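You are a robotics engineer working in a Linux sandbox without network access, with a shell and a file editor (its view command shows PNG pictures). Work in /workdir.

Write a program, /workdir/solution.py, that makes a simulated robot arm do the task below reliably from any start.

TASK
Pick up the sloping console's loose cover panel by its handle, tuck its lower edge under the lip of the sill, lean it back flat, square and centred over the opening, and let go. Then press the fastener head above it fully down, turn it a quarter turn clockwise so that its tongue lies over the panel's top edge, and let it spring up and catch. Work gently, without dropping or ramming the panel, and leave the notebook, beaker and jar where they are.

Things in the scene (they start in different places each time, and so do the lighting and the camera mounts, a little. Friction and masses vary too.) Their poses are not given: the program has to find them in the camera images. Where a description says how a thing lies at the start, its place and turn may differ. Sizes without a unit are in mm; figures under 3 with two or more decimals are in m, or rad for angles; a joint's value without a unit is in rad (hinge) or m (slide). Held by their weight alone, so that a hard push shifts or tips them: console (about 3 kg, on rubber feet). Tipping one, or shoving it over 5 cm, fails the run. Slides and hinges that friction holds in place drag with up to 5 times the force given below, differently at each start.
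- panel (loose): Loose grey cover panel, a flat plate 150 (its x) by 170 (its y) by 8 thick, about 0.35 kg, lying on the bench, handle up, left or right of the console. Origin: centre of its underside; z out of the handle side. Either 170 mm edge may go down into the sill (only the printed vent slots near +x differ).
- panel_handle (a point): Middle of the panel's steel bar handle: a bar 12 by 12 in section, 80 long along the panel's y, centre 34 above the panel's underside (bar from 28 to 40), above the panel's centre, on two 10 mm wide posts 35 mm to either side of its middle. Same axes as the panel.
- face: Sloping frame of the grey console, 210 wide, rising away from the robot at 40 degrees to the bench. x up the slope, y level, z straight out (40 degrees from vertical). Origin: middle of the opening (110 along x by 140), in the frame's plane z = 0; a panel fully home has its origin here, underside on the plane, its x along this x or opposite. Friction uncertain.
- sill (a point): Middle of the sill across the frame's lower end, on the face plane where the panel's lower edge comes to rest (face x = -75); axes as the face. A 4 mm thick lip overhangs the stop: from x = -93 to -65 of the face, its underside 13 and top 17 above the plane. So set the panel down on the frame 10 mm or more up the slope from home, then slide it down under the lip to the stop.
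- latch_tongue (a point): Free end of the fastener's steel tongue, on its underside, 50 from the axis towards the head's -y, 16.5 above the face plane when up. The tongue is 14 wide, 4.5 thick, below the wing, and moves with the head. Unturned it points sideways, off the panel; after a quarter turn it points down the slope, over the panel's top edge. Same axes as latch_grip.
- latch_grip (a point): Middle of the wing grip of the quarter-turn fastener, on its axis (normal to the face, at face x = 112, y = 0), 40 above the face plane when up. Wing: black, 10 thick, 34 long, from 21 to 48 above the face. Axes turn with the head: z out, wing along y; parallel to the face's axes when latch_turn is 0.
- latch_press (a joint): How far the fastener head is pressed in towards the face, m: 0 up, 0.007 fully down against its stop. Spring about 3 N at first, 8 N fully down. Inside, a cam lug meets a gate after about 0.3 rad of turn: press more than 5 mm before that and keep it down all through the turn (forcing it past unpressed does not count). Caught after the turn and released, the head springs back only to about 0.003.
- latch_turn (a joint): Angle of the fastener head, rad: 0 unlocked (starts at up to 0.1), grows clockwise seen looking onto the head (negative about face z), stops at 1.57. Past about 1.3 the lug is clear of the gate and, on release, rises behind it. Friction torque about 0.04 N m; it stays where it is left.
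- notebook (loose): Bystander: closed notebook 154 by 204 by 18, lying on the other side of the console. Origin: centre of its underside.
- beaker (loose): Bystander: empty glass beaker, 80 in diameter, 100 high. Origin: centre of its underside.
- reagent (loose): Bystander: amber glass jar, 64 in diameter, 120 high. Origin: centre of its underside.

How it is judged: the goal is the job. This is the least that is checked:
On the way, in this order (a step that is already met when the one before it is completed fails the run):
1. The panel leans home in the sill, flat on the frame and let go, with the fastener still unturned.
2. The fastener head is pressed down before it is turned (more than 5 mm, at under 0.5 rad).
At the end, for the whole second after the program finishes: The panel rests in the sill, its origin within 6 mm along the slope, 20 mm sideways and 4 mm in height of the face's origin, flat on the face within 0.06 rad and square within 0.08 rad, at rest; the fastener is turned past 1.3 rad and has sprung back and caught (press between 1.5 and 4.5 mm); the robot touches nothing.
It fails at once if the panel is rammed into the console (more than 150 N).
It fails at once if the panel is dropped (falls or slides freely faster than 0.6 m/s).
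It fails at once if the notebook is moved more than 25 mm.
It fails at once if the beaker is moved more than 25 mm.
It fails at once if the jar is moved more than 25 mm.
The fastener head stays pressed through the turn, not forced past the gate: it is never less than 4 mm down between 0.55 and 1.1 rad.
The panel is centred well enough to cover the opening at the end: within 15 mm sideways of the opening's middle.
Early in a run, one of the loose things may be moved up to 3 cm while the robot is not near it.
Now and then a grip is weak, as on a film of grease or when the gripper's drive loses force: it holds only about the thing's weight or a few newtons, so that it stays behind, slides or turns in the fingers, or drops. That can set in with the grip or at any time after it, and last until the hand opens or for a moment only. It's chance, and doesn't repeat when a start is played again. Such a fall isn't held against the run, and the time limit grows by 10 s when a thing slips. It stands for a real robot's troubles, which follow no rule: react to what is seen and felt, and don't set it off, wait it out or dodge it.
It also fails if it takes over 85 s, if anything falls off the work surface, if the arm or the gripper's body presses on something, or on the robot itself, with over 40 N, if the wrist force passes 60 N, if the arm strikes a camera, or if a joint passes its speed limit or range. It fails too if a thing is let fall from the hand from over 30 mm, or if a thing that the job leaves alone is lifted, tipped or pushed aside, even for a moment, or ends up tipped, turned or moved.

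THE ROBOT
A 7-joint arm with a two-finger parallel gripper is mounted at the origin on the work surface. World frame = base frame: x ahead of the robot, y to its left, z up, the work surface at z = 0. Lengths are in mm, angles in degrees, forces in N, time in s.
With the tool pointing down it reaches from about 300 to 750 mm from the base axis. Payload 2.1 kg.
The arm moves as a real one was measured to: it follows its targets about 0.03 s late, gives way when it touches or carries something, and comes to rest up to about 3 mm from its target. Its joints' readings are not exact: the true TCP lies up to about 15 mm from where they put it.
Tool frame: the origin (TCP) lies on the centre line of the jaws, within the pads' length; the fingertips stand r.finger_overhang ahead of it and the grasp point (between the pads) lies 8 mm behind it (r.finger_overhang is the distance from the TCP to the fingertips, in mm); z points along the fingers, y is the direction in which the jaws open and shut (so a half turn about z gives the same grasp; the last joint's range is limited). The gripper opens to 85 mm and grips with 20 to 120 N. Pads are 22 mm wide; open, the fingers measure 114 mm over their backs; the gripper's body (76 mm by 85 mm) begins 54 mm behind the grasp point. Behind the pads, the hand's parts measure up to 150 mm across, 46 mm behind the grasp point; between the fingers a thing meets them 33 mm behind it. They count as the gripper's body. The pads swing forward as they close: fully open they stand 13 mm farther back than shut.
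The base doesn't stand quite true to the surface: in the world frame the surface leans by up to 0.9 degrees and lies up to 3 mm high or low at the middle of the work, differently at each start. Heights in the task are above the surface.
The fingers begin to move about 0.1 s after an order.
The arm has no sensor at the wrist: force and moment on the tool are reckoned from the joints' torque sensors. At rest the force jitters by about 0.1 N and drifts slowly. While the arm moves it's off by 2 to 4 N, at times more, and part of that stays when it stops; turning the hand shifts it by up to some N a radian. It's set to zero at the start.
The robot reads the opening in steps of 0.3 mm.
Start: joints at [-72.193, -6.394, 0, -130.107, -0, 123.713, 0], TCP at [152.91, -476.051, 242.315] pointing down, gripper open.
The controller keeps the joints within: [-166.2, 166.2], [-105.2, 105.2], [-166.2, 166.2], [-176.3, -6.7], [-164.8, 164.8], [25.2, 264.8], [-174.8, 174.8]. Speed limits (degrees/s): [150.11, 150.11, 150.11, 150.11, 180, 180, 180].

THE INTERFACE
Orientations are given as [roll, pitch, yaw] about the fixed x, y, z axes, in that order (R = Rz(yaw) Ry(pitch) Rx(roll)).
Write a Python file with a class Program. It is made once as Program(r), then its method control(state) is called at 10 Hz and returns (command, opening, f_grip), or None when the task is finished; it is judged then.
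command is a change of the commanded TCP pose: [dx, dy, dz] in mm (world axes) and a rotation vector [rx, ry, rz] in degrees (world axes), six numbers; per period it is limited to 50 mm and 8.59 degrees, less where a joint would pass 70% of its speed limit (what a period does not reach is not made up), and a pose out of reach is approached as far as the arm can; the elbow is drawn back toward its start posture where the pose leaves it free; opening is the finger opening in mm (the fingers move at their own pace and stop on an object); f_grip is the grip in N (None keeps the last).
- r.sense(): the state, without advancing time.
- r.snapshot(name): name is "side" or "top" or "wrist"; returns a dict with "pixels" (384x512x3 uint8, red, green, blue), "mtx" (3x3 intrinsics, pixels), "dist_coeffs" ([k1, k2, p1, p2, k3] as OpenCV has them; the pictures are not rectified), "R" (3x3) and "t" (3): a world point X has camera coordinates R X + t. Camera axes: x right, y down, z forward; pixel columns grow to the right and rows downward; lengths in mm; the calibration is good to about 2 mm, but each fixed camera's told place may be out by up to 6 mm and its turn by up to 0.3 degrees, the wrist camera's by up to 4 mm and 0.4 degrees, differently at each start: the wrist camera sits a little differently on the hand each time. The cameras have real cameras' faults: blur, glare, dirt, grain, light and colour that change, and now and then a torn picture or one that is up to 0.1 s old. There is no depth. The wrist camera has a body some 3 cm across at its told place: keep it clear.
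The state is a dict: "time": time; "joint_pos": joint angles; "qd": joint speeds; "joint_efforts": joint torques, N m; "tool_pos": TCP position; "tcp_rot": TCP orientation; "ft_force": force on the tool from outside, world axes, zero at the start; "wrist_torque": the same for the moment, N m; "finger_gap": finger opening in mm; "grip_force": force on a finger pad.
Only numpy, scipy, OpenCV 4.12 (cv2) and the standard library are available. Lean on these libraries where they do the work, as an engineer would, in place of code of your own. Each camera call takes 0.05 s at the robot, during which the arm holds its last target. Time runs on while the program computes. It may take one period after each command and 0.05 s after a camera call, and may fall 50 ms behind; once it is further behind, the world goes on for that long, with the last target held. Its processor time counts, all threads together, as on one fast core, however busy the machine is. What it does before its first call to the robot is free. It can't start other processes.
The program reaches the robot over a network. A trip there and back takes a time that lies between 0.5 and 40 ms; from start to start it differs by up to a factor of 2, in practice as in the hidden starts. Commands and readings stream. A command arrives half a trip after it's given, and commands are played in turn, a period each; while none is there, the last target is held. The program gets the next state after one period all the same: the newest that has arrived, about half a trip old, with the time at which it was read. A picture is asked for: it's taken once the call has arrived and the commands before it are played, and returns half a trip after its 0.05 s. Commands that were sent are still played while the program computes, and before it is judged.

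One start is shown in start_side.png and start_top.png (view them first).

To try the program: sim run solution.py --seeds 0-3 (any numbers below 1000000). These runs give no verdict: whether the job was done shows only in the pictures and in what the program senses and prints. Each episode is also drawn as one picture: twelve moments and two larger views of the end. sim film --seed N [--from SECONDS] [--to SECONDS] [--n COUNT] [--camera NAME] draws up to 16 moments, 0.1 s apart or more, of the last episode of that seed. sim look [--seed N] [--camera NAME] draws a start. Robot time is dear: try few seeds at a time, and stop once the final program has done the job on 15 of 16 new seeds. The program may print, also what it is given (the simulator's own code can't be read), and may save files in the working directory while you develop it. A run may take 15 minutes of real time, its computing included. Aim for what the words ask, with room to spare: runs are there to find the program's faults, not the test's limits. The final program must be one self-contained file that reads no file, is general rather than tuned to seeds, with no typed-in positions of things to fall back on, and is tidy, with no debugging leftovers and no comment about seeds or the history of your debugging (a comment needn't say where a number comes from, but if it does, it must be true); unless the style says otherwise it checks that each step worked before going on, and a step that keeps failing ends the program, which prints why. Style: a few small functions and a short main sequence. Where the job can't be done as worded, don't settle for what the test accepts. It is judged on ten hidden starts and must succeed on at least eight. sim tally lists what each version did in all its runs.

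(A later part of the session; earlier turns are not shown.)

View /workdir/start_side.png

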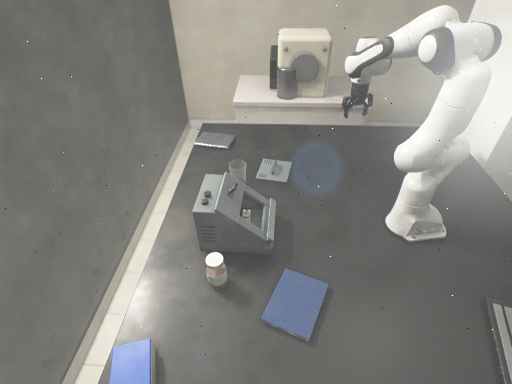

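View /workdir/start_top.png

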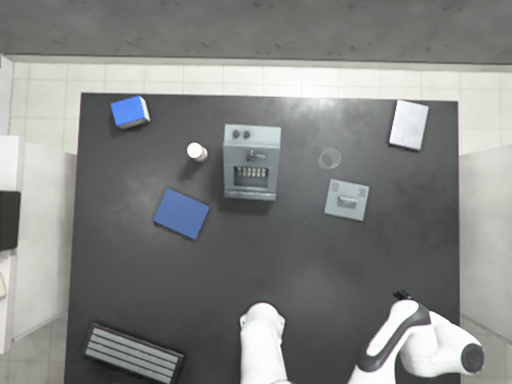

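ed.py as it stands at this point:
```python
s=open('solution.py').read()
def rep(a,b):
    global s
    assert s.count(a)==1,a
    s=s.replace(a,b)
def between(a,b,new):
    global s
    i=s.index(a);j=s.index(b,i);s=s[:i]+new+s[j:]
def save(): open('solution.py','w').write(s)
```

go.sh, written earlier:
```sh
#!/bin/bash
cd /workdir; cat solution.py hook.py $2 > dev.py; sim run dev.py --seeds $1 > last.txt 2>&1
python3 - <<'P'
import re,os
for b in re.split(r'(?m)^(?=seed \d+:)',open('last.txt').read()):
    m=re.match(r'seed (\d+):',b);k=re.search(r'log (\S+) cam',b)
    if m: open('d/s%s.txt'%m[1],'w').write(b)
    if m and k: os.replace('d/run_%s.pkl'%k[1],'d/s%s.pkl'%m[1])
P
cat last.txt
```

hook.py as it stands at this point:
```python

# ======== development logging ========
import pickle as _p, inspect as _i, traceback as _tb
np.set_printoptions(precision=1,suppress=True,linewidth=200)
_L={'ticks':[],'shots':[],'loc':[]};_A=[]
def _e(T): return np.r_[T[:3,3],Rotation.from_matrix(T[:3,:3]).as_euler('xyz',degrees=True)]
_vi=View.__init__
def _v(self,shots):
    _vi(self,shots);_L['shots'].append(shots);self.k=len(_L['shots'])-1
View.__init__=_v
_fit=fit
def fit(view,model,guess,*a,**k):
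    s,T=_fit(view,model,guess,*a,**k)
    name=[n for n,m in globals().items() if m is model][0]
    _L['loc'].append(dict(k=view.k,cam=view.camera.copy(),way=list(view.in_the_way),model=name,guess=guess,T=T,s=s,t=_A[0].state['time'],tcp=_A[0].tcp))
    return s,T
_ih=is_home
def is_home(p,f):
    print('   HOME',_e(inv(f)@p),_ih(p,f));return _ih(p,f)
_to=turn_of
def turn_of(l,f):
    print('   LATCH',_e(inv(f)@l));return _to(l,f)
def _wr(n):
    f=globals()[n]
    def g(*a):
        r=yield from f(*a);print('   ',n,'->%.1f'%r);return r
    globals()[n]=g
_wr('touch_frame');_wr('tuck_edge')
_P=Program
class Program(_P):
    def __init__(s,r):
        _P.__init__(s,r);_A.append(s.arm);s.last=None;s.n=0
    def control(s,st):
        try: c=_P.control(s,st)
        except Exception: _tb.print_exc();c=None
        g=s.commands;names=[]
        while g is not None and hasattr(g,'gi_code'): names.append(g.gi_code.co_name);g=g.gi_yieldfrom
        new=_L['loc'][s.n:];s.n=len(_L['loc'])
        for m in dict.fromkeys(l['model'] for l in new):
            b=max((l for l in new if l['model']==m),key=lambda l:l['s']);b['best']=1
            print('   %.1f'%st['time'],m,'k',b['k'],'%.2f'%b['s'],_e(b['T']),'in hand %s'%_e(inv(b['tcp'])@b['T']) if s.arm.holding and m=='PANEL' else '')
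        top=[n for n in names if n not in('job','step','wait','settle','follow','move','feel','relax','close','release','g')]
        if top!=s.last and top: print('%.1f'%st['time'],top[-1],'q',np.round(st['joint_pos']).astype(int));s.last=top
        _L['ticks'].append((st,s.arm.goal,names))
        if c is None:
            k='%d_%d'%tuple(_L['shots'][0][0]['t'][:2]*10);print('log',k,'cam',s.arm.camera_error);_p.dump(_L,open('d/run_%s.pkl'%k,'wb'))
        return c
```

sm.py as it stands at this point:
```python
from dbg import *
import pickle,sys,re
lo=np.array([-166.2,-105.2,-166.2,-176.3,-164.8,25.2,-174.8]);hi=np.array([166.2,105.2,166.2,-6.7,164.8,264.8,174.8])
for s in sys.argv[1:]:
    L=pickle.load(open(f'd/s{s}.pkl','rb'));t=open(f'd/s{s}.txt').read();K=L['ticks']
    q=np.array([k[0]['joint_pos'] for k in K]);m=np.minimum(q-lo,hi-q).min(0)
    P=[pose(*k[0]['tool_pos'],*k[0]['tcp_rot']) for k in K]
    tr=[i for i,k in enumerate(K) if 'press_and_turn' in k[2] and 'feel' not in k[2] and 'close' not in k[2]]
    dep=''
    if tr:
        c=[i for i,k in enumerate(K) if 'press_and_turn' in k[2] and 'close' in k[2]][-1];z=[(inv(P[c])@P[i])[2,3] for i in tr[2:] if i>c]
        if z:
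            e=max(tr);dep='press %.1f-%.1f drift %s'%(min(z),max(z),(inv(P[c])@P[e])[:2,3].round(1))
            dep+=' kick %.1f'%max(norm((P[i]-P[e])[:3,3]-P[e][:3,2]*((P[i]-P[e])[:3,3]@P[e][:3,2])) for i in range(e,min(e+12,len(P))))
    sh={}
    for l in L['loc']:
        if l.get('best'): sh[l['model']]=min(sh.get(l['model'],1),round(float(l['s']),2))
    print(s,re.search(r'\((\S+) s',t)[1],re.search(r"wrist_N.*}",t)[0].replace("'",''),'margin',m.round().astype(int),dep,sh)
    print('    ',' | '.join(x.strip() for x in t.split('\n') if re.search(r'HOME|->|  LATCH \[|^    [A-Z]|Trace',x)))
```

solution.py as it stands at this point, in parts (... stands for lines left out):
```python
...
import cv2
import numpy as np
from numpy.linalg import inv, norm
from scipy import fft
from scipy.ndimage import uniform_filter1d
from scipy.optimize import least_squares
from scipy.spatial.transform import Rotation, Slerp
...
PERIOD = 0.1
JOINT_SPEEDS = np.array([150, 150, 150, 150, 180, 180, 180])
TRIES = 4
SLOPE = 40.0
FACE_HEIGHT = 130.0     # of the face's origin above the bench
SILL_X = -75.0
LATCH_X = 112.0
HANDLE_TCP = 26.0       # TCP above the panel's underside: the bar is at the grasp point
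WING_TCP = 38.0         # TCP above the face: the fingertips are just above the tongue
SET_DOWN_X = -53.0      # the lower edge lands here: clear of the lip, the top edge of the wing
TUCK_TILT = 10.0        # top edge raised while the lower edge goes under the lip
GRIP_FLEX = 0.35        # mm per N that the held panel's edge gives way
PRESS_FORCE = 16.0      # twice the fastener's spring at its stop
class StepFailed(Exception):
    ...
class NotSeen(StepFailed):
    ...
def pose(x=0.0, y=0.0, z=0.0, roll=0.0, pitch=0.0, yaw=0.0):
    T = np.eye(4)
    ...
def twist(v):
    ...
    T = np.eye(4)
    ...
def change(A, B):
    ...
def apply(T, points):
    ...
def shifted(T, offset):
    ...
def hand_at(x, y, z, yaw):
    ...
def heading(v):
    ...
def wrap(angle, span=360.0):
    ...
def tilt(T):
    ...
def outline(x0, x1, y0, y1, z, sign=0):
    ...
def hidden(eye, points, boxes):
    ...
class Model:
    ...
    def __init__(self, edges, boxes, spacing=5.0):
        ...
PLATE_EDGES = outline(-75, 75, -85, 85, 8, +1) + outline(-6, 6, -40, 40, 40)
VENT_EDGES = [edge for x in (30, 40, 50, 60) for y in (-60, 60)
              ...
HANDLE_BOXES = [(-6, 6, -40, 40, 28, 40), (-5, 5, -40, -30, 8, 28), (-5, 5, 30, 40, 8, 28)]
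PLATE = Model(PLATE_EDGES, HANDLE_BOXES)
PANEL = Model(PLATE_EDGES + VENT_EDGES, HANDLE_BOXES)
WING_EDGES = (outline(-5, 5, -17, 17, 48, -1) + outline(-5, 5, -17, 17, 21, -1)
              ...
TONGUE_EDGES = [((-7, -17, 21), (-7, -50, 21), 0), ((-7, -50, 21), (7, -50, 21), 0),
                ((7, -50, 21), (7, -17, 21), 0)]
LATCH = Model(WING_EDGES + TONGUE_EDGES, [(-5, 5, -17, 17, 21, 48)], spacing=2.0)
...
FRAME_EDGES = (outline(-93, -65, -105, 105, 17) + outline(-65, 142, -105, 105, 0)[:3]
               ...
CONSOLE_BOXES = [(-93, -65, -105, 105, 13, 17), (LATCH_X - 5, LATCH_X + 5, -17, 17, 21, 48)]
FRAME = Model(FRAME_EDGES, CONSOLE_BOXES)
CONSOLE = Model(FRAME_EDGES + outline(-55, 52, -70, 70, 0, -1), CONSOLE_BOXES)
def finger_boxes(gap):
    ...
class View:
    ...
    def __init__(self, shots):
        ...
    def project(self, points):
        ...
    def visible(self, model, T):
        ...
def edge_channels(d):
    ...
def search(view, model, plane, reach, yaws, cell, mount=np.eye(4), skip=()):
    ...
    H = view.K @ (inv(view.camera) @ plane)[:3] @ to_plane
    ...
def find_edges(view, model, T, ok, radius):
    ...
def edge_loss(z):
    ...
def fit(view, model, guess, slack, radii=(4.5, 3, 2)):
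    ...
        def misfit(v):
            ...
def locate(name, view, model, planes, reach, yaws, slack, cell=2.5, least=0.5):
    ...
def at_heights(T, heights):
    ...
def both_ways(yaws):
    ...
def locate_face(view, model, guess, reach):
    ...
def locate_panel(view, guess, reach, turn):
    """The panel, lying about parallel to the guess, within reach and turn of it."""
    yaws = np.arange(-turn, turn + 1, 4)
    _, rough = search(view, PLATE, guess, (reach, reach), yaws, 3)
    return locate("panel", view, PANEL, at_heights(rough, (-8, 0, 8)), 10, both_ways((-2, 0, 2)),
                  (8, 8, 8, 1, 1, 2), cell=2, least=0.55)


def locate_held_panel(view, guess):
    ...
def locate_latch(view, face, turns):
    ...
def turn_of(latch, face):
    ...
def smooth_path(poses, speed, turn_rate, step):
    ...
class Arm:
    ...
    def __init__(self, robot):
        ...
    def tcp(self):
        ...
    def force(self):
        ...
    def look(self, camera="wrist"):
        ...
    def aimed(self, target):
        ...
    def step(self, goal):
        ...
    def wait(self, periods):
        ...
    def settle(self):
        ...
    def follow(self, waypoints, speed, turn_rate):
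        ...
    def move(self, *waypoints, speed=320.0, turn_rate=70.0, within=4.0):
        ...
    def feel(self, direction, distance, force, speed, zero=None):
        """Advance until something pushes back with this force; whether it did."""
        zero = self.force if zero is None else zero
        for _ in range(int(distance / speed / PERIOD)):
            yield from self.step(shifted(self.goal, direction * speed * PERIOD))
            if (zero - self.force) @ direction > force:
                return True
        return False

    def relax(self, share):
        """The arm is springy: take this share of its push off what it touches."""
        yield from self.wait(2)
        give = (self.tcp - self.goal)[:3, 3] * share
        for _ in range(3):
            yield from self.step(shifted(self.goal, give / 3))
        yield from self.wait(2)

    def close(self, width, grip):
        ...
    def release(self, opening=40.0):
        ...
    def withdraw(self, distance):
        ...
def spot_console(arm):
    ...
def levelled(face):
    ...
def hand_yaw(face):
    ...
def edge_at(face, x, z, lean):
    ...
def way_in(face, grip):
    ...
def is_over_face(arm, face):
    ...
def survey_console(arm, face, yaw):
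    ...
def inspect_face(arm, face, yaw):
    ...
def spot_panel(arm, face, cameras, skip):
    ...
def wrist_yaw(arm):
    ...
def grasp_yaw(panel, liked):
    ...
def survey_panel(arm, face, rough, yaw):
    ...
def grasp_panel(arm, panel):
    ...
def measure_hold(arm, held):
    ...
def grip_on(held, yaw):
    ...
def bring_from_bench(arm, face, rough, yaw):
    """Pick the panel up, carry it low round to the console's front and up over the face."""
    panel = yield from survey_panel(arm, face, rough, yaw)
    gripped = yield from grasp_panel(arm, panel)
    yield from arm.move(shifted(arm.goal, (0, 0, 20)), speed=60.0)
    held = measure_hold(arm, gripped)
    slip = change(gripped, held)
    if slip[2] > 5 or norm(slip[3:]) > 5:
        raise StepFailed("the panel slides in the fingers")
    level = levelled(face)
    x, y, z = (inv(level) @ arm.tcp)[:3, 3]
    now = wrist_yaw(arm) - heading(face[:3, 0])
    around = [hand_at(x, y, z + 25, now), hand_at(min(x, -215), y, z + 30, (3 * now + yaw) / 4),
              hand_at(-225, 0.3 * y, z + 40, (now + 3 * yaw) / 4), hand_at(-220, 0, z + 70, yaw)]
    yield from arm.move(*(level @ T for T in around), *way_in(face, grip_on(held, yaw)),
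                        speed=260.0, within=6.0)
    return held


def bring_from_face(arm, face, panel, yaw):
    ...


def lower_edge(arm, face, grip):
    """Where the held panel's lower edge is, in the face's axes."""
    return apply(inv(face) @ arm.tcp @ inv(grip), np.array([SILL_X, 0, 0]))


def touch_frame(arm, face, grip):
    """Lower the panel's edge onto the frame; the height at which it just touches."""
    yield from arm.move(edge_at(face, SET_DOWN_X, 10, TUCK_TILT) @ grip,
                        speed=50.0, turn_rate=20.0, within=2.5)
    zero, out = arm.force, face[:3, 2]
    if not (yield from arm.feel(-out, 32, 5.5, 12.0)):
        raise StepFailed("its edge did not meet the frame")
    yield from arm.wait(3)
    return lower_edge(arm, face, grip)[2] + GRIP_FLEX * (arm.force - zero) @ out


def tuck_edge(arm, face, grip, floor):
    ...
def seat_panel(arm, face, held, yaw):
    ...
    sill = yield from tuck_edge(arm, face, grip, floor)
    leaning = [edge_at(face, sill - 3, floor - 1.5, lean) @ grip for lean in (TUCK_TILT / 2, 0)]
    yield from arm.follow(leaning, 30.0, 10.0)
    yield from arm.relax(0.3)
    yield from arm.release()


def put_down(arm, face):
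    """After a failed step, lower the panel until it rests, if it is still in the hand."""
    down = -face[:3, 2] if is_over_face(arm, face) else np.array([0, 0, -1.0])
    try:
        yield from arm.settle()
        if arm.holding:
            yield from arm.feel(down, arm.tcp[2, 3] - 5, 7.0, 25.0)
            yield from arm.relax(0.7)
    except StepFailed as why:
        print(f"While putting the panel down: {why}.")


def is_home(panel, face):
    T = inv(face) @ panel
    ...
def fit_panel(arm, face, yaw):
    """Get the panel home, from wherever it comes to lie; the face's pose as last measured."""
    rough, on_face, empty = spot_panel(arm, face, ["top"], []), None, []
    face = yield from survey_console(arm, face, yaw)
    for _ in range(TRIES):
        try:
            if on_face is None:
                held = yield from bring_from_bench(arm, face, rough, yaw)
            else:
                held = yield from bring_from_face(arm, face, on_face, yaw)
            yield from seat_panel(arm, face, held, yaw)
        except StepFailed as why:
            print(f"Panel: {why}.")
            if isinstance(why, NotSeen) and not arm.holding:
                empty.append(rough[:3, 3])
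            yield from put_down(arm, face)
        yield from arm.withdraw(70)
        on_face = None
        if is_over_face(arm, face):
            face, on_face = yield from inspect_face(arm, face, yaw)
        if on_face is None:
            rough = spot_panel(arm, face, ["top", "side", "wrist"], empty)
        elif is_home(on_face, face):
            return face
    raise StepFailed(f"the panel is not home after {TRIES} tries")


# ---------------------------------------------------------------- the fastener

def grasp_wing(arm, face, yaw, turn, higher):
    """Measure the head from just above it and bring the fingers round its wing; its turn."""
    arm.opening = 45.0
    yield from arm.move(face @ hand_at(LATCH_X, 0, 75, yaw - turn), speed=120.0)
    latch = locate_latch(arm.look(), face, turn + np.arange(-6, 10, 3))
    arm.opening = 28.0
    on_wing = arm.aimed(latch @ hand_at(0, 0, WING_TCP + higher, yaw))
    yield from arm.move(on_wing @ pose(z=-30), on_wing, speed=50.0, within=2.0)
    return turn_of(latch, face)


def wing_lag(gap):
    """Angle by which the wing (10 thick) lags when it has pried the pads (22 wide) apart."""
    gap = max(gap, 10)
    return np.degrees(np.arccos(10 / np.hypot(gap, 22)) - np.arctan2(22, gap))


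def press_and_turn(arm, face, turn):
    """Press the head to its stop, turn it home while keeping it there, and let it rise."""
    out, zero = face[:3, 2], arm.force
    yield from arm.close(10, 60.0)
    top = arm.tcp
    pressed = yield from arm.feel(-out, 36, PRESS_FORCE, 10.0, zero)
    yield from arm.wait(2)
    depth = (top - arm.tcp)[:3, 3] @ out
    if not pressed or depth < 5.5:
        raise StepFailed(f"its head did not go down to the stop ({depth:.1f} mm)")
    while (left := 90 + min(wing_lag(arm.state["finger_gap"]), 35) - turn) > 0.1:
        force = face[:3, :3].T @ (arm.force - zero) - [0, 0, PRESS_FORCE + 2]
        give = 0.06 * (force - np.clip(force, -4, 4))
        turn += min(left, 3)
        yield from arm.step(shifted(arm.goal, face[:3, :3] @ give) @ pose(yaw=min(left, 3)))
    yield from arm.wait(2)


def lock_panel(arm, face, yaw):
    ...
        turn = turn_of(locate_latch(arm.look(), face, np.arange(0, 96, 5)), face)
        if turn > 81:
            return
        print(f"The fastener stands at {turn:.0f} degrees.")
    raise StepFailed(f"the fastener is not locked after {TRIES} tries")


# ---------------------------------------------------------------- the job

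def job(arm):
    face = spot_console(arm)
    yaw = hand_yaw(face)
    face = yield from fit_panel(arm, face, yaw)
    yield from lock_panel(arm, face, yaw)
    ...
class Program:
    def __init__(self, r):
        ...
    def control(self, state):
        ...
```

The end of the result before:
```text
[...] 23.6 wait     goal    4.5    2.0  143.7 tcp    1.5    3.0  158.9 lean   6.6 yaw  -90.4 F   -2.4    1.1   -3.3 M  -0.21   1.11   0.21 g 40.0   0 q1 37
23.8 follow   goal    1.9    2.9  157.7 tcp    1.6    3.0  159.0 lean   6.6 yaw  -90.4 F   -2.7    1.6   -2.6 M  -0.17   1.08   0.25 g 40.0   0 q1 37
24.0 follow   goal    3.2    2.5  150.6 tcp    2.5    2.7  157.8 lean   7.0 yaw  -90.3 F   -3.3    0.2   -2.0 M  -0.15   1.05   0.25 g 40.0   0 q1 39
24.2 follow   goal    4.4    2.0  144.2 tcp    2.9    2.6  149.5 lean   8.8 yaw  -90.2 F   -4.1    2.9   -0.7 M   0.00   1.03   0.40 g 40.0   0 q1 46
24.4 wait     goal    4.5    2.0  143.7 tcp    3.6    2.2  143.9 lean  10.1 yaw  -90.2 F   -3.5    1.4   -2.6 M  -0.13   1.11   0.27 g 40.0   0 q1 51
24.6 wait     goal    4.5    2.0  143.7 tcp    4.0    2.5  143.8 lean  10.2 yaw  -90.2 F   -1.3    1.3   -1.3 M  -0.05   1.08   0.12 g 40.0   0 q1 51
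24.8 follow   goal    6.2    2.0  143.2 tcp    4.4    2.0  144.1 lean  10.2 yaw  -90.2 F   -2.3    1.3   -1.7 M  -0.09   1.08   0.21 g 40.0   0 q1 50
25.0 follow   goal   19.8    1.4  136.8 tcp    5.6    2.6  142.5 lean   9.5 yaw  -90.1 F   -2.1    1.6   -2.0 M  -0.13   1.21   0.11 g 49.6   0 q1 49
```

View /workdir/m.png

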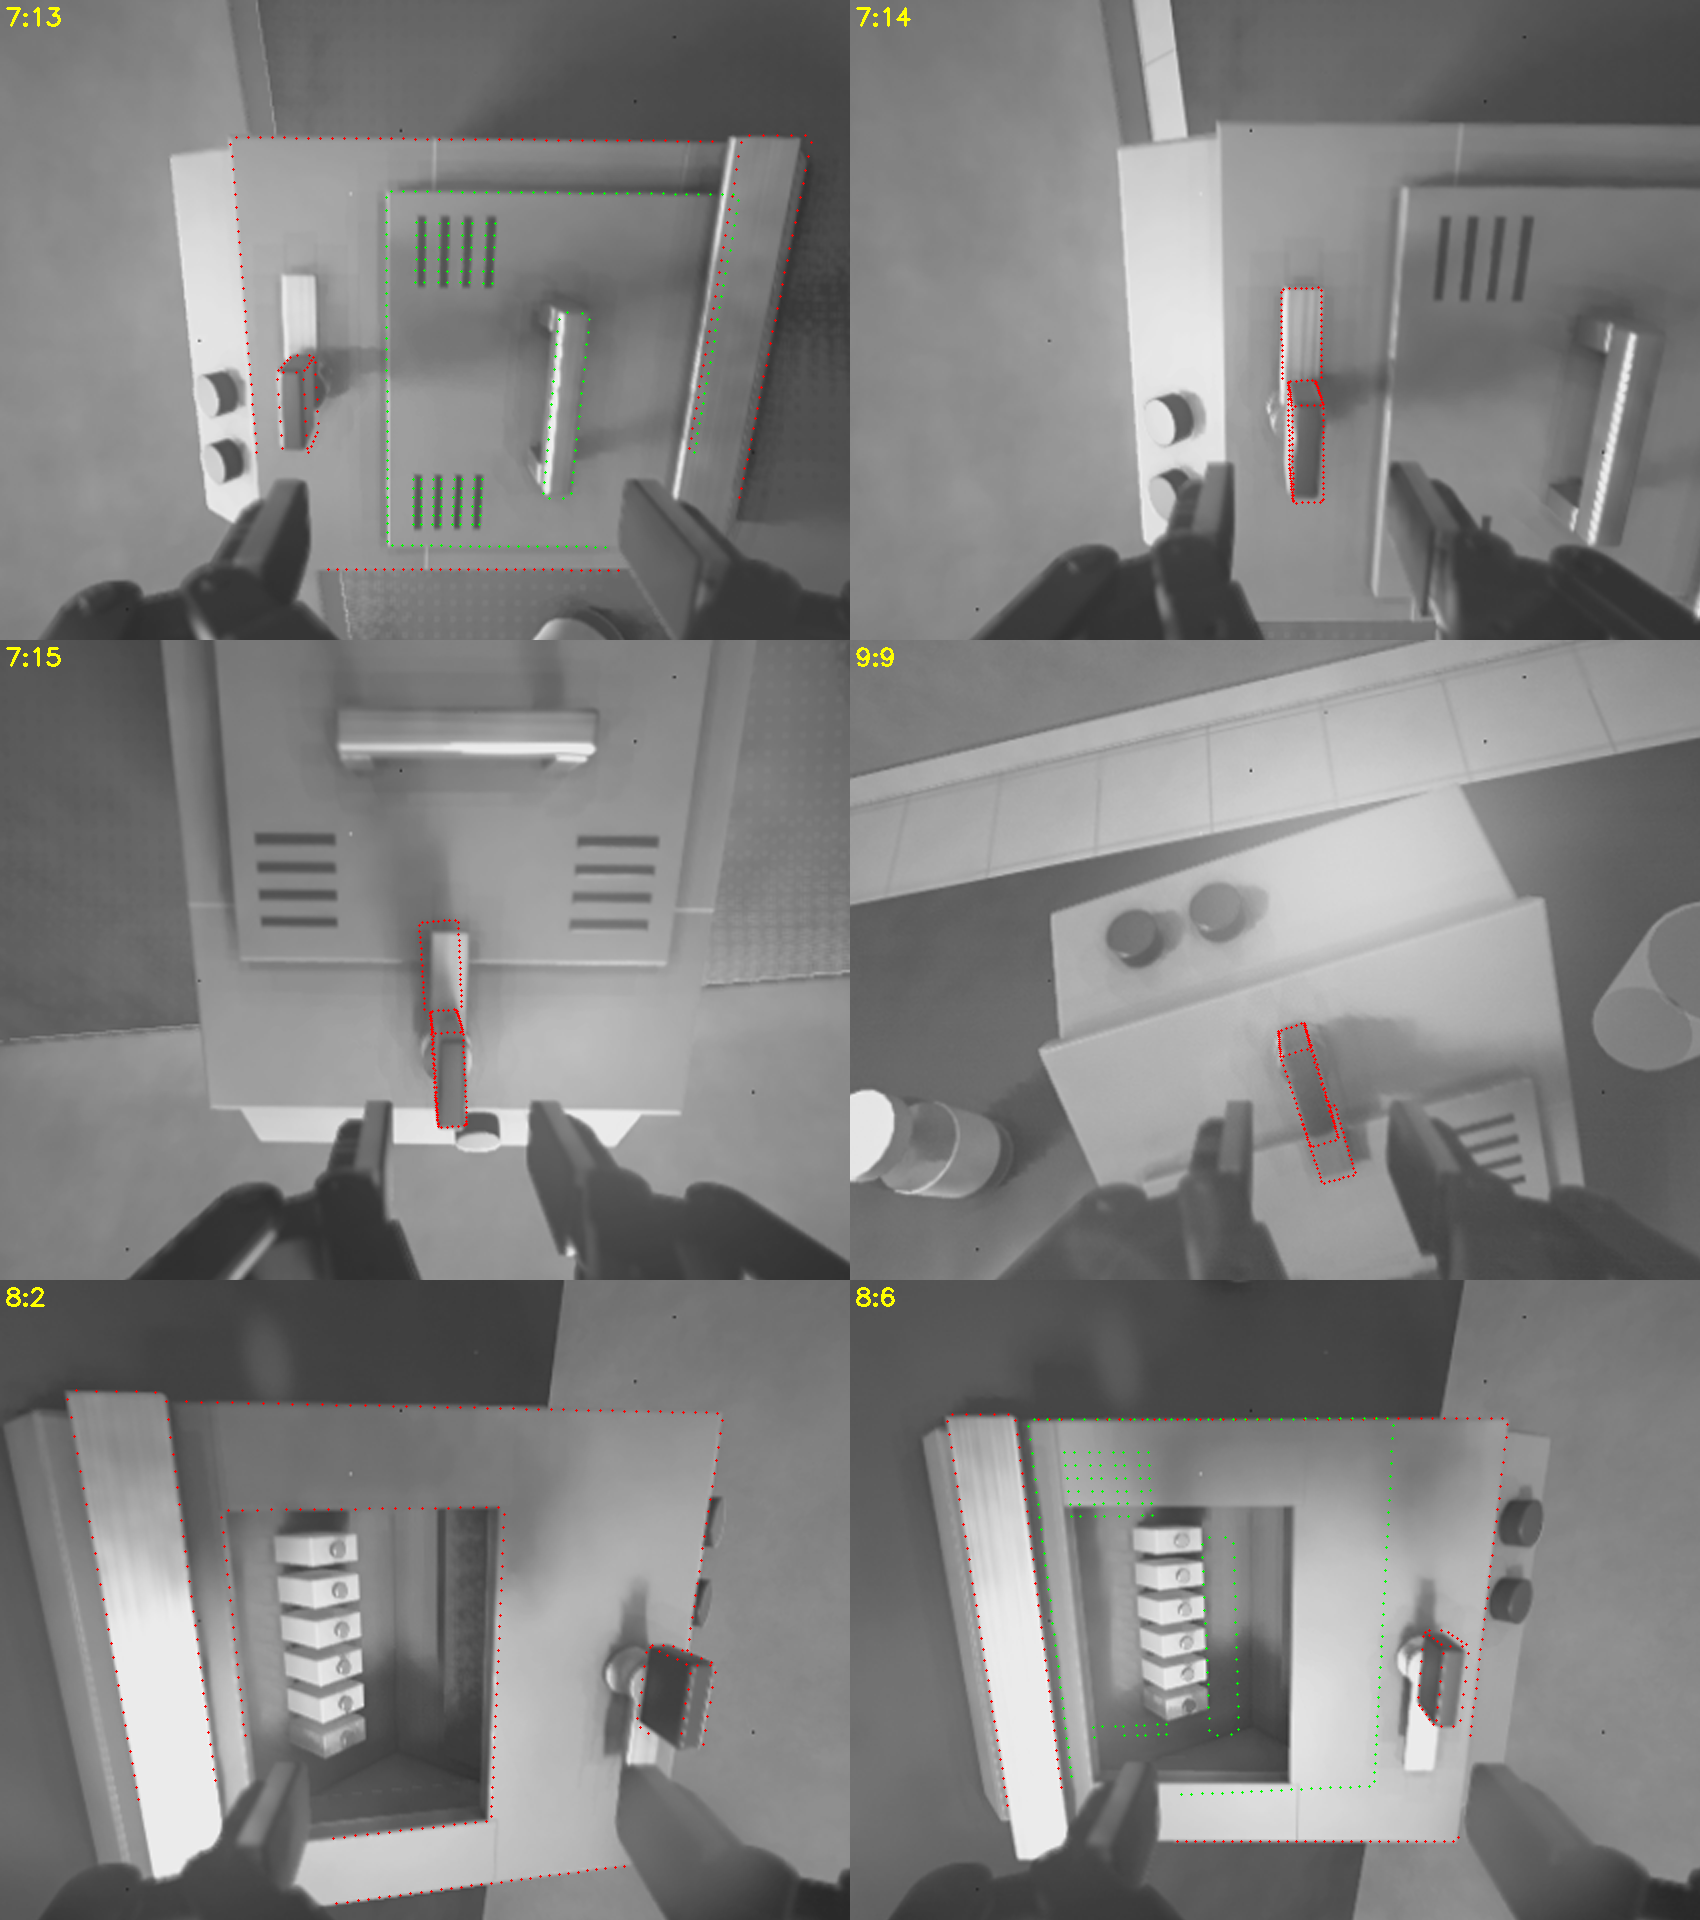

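```bash
cd /workdir; python3 - <<'E'
from ed import *
rep("""            if (zero - self.force) @ direction > force:
                return True
""","""            if (zero - self.force) @ direction > force:
                yield from self.wait(2)         # the force is reckoned better at rest
                if (zero - self.force) @ direction > force:
                    return True
""")
rep("""touches.\"\"\"
        yield from self.wait(2)
""","""touches.\"\"\"
""")
rep("cell=2, least=0.55","cell=2, least=0.58")
rep("""    if slip[2] > 5 or norm(slip[3:]) > 5:
        raise StepFailed("the panel slides in the fingers")""","""    if slip[2] > 5 or norm(slip[3:]) > 5 or arm.state["grip_force"] < arm.grip / 2:
        raise StepFailed("the fingers do not hold it firmly")""")
between("def touch_frame","def put_down",'''def touch_frame(arm, face, grip, x):
    """Lower the panel's edge at x until it meets something; the height at which it just touches."""
    yield from arm.move(edge_at(face, x, 24, TUCK_TILT) @ grip, speed=50.0, turn_rate=20.0, within=2.5)
    zero, out = arm.force, face[:3, 2]
    if not (yield from arm.feel(-out, 45, 5.5, 15.0)):
        raise StepFailed("its edge did not meet the frame")
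    return lower_edge(arm, face, grip)[2] + GRIP_FLEX * (arm.force - zero) @ out


def tuck_edge(arm, face, grip):
    """Set the edge down and slide it under the lip to the sill; its place (x, z) there.

    It slides just off the frame, so as not to catch on the opening's rim."""
    for x, clearance in ((SET_DOWN_X, 1.5), (SET_DOWN_X + 6, 0.5), (SET_DOWN_X - 5, 3.0)):
        floor = yield from touch_frame(arm, face, grip, x)
        start = edge_at(face, x, floor + clearance, TUCK_TILT) @ grip
        yield from arm.move(start, speed=40.0, within=2.5)
        if floor > 10:
            print(f"The panel met something {floor:.0f} mm above the frame.")
            continue
        stopped = yield from arm.feel(-face[:3, 0], x - SILL_X + 26, 10.0, 15.0)
        yield from arm.relax(0.5)
        sill = lower_edge(arm, face, grip)[0]
        if stopped and sill < SILL_X + 6:
            return sill, floor
        print(f"The panel's edge stopped {sill - SILL_X:.0f} mm before the sill.")
        yield from arm.move(start, speed=40.0)
    raise StepFailed("its edge does not go in to the sill")


def seat_panel(arm, face, held, yaw):
    """Tuck the lower edge under the lip, lean the panel back flat against the sill, let go."""
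    grip = grip_on(measure_hold(arm, held), yaw)
    sill, floor = yield from tuck_edge(arm, face, grip)
    leaning = [edge_at(face, sill - 3, floor - 1.5, lean) @ grip for lean in (TUCK_TILT / 2, 0)]
    yield from arm.follow(leaning, 30.0, 10.0)
    yield from arm.wait(2)
    yield from arm.relax(0.3)
    yield from arm.release()


''')
rep("                empty.append(rough[:3, 3])","                empty = [rough[:3, 3]]")
between("def press_and_turn","# ---------------------------------------------------------------- the job",'''def press_head(arm, face):
    """Push the head to its stop with the fingertips, either side of the wing, and grip the wing.

    The tips bear on the hub, so keeping it down does not depend on the grip's friction.
    Returns the force reading from before the contact."""
    arm.opening, arm.grip = 11.0, 60.0
    yield from arm.wait(4)
    out, zero, top = face[:3, 2], arm.force, arm.tcp
    pressed = yield from arm.feel(-out, 36, PRESS_FORCE, 12.0)
    depth = (top - arm.tcp)[:3, 3] @ out
    if not pressed or depth < 6:
        raise StepFailed(f"its head did not go down to the stop ({depth:.1f} mm)")
    yield from arm.close(10, 60.0)
    return zero


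def turn_head(arm, face, turn, zero):
    """Turn the head home from where it stands, keeping up the push and giving way sideways."""
    while (left := 90 + min(wing_lag(arm.state["finger_gap"]), 35) - turn) > 0.1:
        force = face[:3, :3].T @ (arm.force - zero) - [0, 0, PRESS_FORCE + 2]
        give = face[:3, :3] @ (0.06 * (force - np.clip(force, -4, 4)))
        turn += min(left, 3)
        yield from arm.step(shifted(arm.goal, give) @ pose(yaw=min(left, 3)))
    yield from arm.wait(4)


def lock_panel(arm, face, yaw):
    """Press and turn the fastener until its tongue is seen to lie over the panel."""
    if arm.state["joint_pos"][6] > 65:      # no room for a quarter turn: take the wing the other way
        yield from arm.move(*(face @ hand_at(LATCH_X, 0, 115, yaw + a) for a in (60, 120, 180)),
                            speed=120.0, within=10.0)
        yaw += 180
    turn = 0.0
    for attempt in range(TRIES):
        try:
            turn = yield from straddle_wing(arm, face, yaw, turn, 2 * attempt)
            zero = yield from press_head(arm, face)
            yield from turn_head(arm, face, turn, zero)
        except StepFailed as why:
            print(f"Fastener: {why}.")
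        arm.holding = False
        yield from arm.relax(1.0)
        yield from arm.withdraw(60)
        turn = turn_of(locate_latch(arm.look(), face @ pose(z=-3), np.arange(0, 96, 3)), face)
        if turn > 81:
            return
        print(f"The fastener stands at {turn:.0f} degrees.")
    raise StepFailed(f"the fastener is not locked after {TRIES} tries")


''')
rep("def grasp_wing","def straddle_wing")
save()
h=open('hook.py').read()
h=h.replace("'->%.1f'%r","'->',np.array(r)").replace("_wr('touch_frame');","")
open('hook.py','w').write(h)
h=open('sm.py').read()
h=h.replace("'press_and_turn' in k[2] and 'feel' not in k[2] and 'close' not in k[2]","'turn_head' in k[2]").replace("'press_and_turn' in k[2] and 'close' in k[2]][-1]","'press_head' in k[2] and 'feel' in k[2]][0]")
open('sm.py','w').write(h)
E
cat > inj.py <<'E'
def _case(): return {-10:'E',34:'F',6:'D'}.get(int(_L['shots'][0][0]['t'][0]),'')
_sp=seat_panel;_th=turn_head;_n=[]
def seat_panel(arm,face,held,yaw):
    if _case()=='E' and not _n: _n.append(1);print('INJECT E');face=face@pose(y=12.5)
    yield from _sp(arm,face,held,yaw)
def turn_head(arm,face,turn,zero):
    if _case()=='F' and not _n: _n.append(1);print('INJECT F');turn+=42
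    yield from _th(arm,face,turn,zero)
_P2=Program
class Program(_P2):
    t0=None
    def control(s,st):
        c=_P2.control(s,st)
        if c is None or _case()!='D': return c
        if 'turn_head' in _L['ticks'][-1][2]:
            s.t0=s.t0 or st['time']
        return (c[0],17,c[2]) if s.t0 and st['time']>s.t0+1.2 and c[1]==0 else c
E
./go.sh 10-13 inj.py >/dev/null; python3 sm.py 10 11 12 13; cat d/s10.txt; grep -n "press_head\|turn_head\|withdraw" d/s11.txt d/s12.txt d/s13.txt
```

```text
10 36.56 wrist_N: 9.73, joint_speed: 0.77} margin [67 81 82 16 63 44  0]  {'CONSOLE': 0.65, 'PANEL': 0.76}
     INJECT E | tuck_edge -> [-75.    3.4] | Giving up: the arm stays 24 mm from its target.
11 53.25 wrist_N: 24.71, joint_speed: 0.78} margin [ 54  64  55   8 104  45 105] press 15.6-16.8 drift [-0.9  4.4] kick 8.1 {'CONSOLE': 0.69, 'PANEL': 0.75, 'FRAME': 0.8, 'LATCH': 0.61}
     tuck_edge -> [-77.9  -1.7] | HOME [-0.5  0.9 -0.9 -0.2  0.1  0. ] True | LATCH [110.6  -1.3  -0.1   0.    0.   -0.4] | INJECT F | LATCH [115.   -1.1  -3.1   0.    0.  -46.8] | The fastener stands at 47 degrees. | LATCH [114.2  -1.5  -0.1   0.    0.  -46.5] | LATCH [117.9  -2.8  -3.    0.   -0.  -89. ] | Done: the panel is home and the fastener is locked.
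12 45.39 wrist_N: 26.28, joint_speed: 0.75} margin [66 67 63 10 94 45 66] press 13.0-13.4 drift [-0.1  2.7] kick 4.4 {'CONSOLE': 0.53, 'PANEL': 0.82, 'FRAME': 0.64, 'LATCH': 0.67}
     tuck_edge -> [-76.8  -0.4] | HOME [ 0.5  0.4  0.9 -0.7 -0.4 -0.2] True | LATCH [110.6  -0.7  -0.1   0.   -0.   -4.9] | LATCH [110.2   0.4  -3.1   0.   -0.  -89.9] | Done: the panel is home and the fastener is locked.
13 48.43 wrist_N: 21.16, joint_speed: 0.76} margin [ 45  67  48  19 115  47  79] press 14.9-15.2 drift [ 1.1 -1.2] kick 1.2 {'CONSOLE': 0.63, 'PANEL': 0.7, 'FRAME': 0.79, 'LATCH': 0.62}
     tuck_edge -> [-76.6  -1.5] | HOME [ 0.2 -1.1 -2.2  0.1 -0.3  0.1] True | LATCH [111.9  -0.7  -0.1  -0.    0.   -4. ] | LATCH [114.3   2.8  -3.1   0.    0.  -90. ] | Done: the panel is home and the fastener is locked.
seed 10: ran (36.56 s, 0.29 s of it while the program computed)
  peaks (forces smoothed over 0.04 s; joint_speed as a share of its limit): {'wrist_N': 9.73, 'joint_speed': 0.77}
  printed:
    0.0 survey_console q [ -72   -6    0 -130    0  124    0]
       4.9 CONSOLE k 2 0.65 [601.3 -66.5 134.6  -1.4 -39.9  -9.8] 
    4.9 survey_panel q [ -54    1   55 -156   26  205 -106]
       8.9 PANEL k 3 0.94 [ 462.7 -305.5    6.3   -0.8   -0.    16. ] 
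       10.8 PANEL k 4 0.85 [ 460.7 -301.1    6.    -0.5   -0.7   16. ] 
    10.8 grasp_panel q [ -36   15    2 -126   -1  141 -139]
    13.7 bring_from_bench q [ -35   22    1 -128    0  151 -139]
       14.7 PANEL k 5 0.91 [ 460.7 -300.9   22.6   -0.4    0.4   15.9] in hand [   3.4    2.7   27.3 -179.9   -1.1   90. ]
    INJECT E
       19.9 PANEL k 6 0.76 [586.1 -62.2 184.5  -1.3 -50.   -8.4] in hand [   3.8    1.9   26.4 -178.7   -1.    89.4]
    19.9 touch_frame q [ -30    6   32 -156   23  214 -104]
    23.1 tuck_edge q [   0   13    3 -151   23  216 -101]
        tuck_edge -> [-75.    3.4]
    26.9 seat_panel q [   9   13   -6 -155   18  220  -95]
    29.4 withdraw q [  17   10  -14 -149   29  201 -104]
    30.7 inspect_face q [  29   -2  -16 -147   79  198 -150]
    Giving up: the arm stays 24 mm from its target.
    log -105_5684 cam [-2.9 -2.9  0. ]
d/s11.txt:17:    29.9 withdraw q [ -99  -24   99 -157  -23  202  -43]
d/s11.txt:25:    36.0 press_head q [ -99   -9   93 -141  -40  182  -37]
d/s11.txt:27:    38.4 turn_head q [-110  -12  107 -142  -17  185  -56]
d/s11.txt:29:    40.9 withdraw q [-108  -13  108 -143   -1  186  -22]
d/s11.txt:36:    45.0 press_head q [ -94  -11   91 -143  -19  184   -9]
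d/s11.txt:37:    47.8 turn_head q [-112  -12  109 -142  -13  186  -14]
d/s11.txt:39:    50.1 withdraw q [-110  -12  110 -142   -1  186   19]
d/s12.txt:17:    29.6 withdraw q [-101  -21  101 -155  -25  201  -46]
d/s12.txt:25:    35.6 press_head q [ -37    4   31 -134  -66  176  -17]
d/s12.txt:26:    38.3 turn_head q [ -12    6    6 -132  -70  178  -13]
d/s12.txt:28:    42.6 withdraw q [   4    5  -10 -133  -63  179   82]
d/s13.txt:17:    32.1 withdraw q [-122  -22  118 -142  -39  198  -35]
d/s13.txt:25:    38.6 press_head q [ -11   11    9 -125  -48  174  -35]
d/s13.txt:26:    41.5 turn_head q [   7   13   -9 -125  -39  177  -41]
d/s13.txt:28:    45.3 withdraw q [  31   15  -30 -128   -9  180   20]
```

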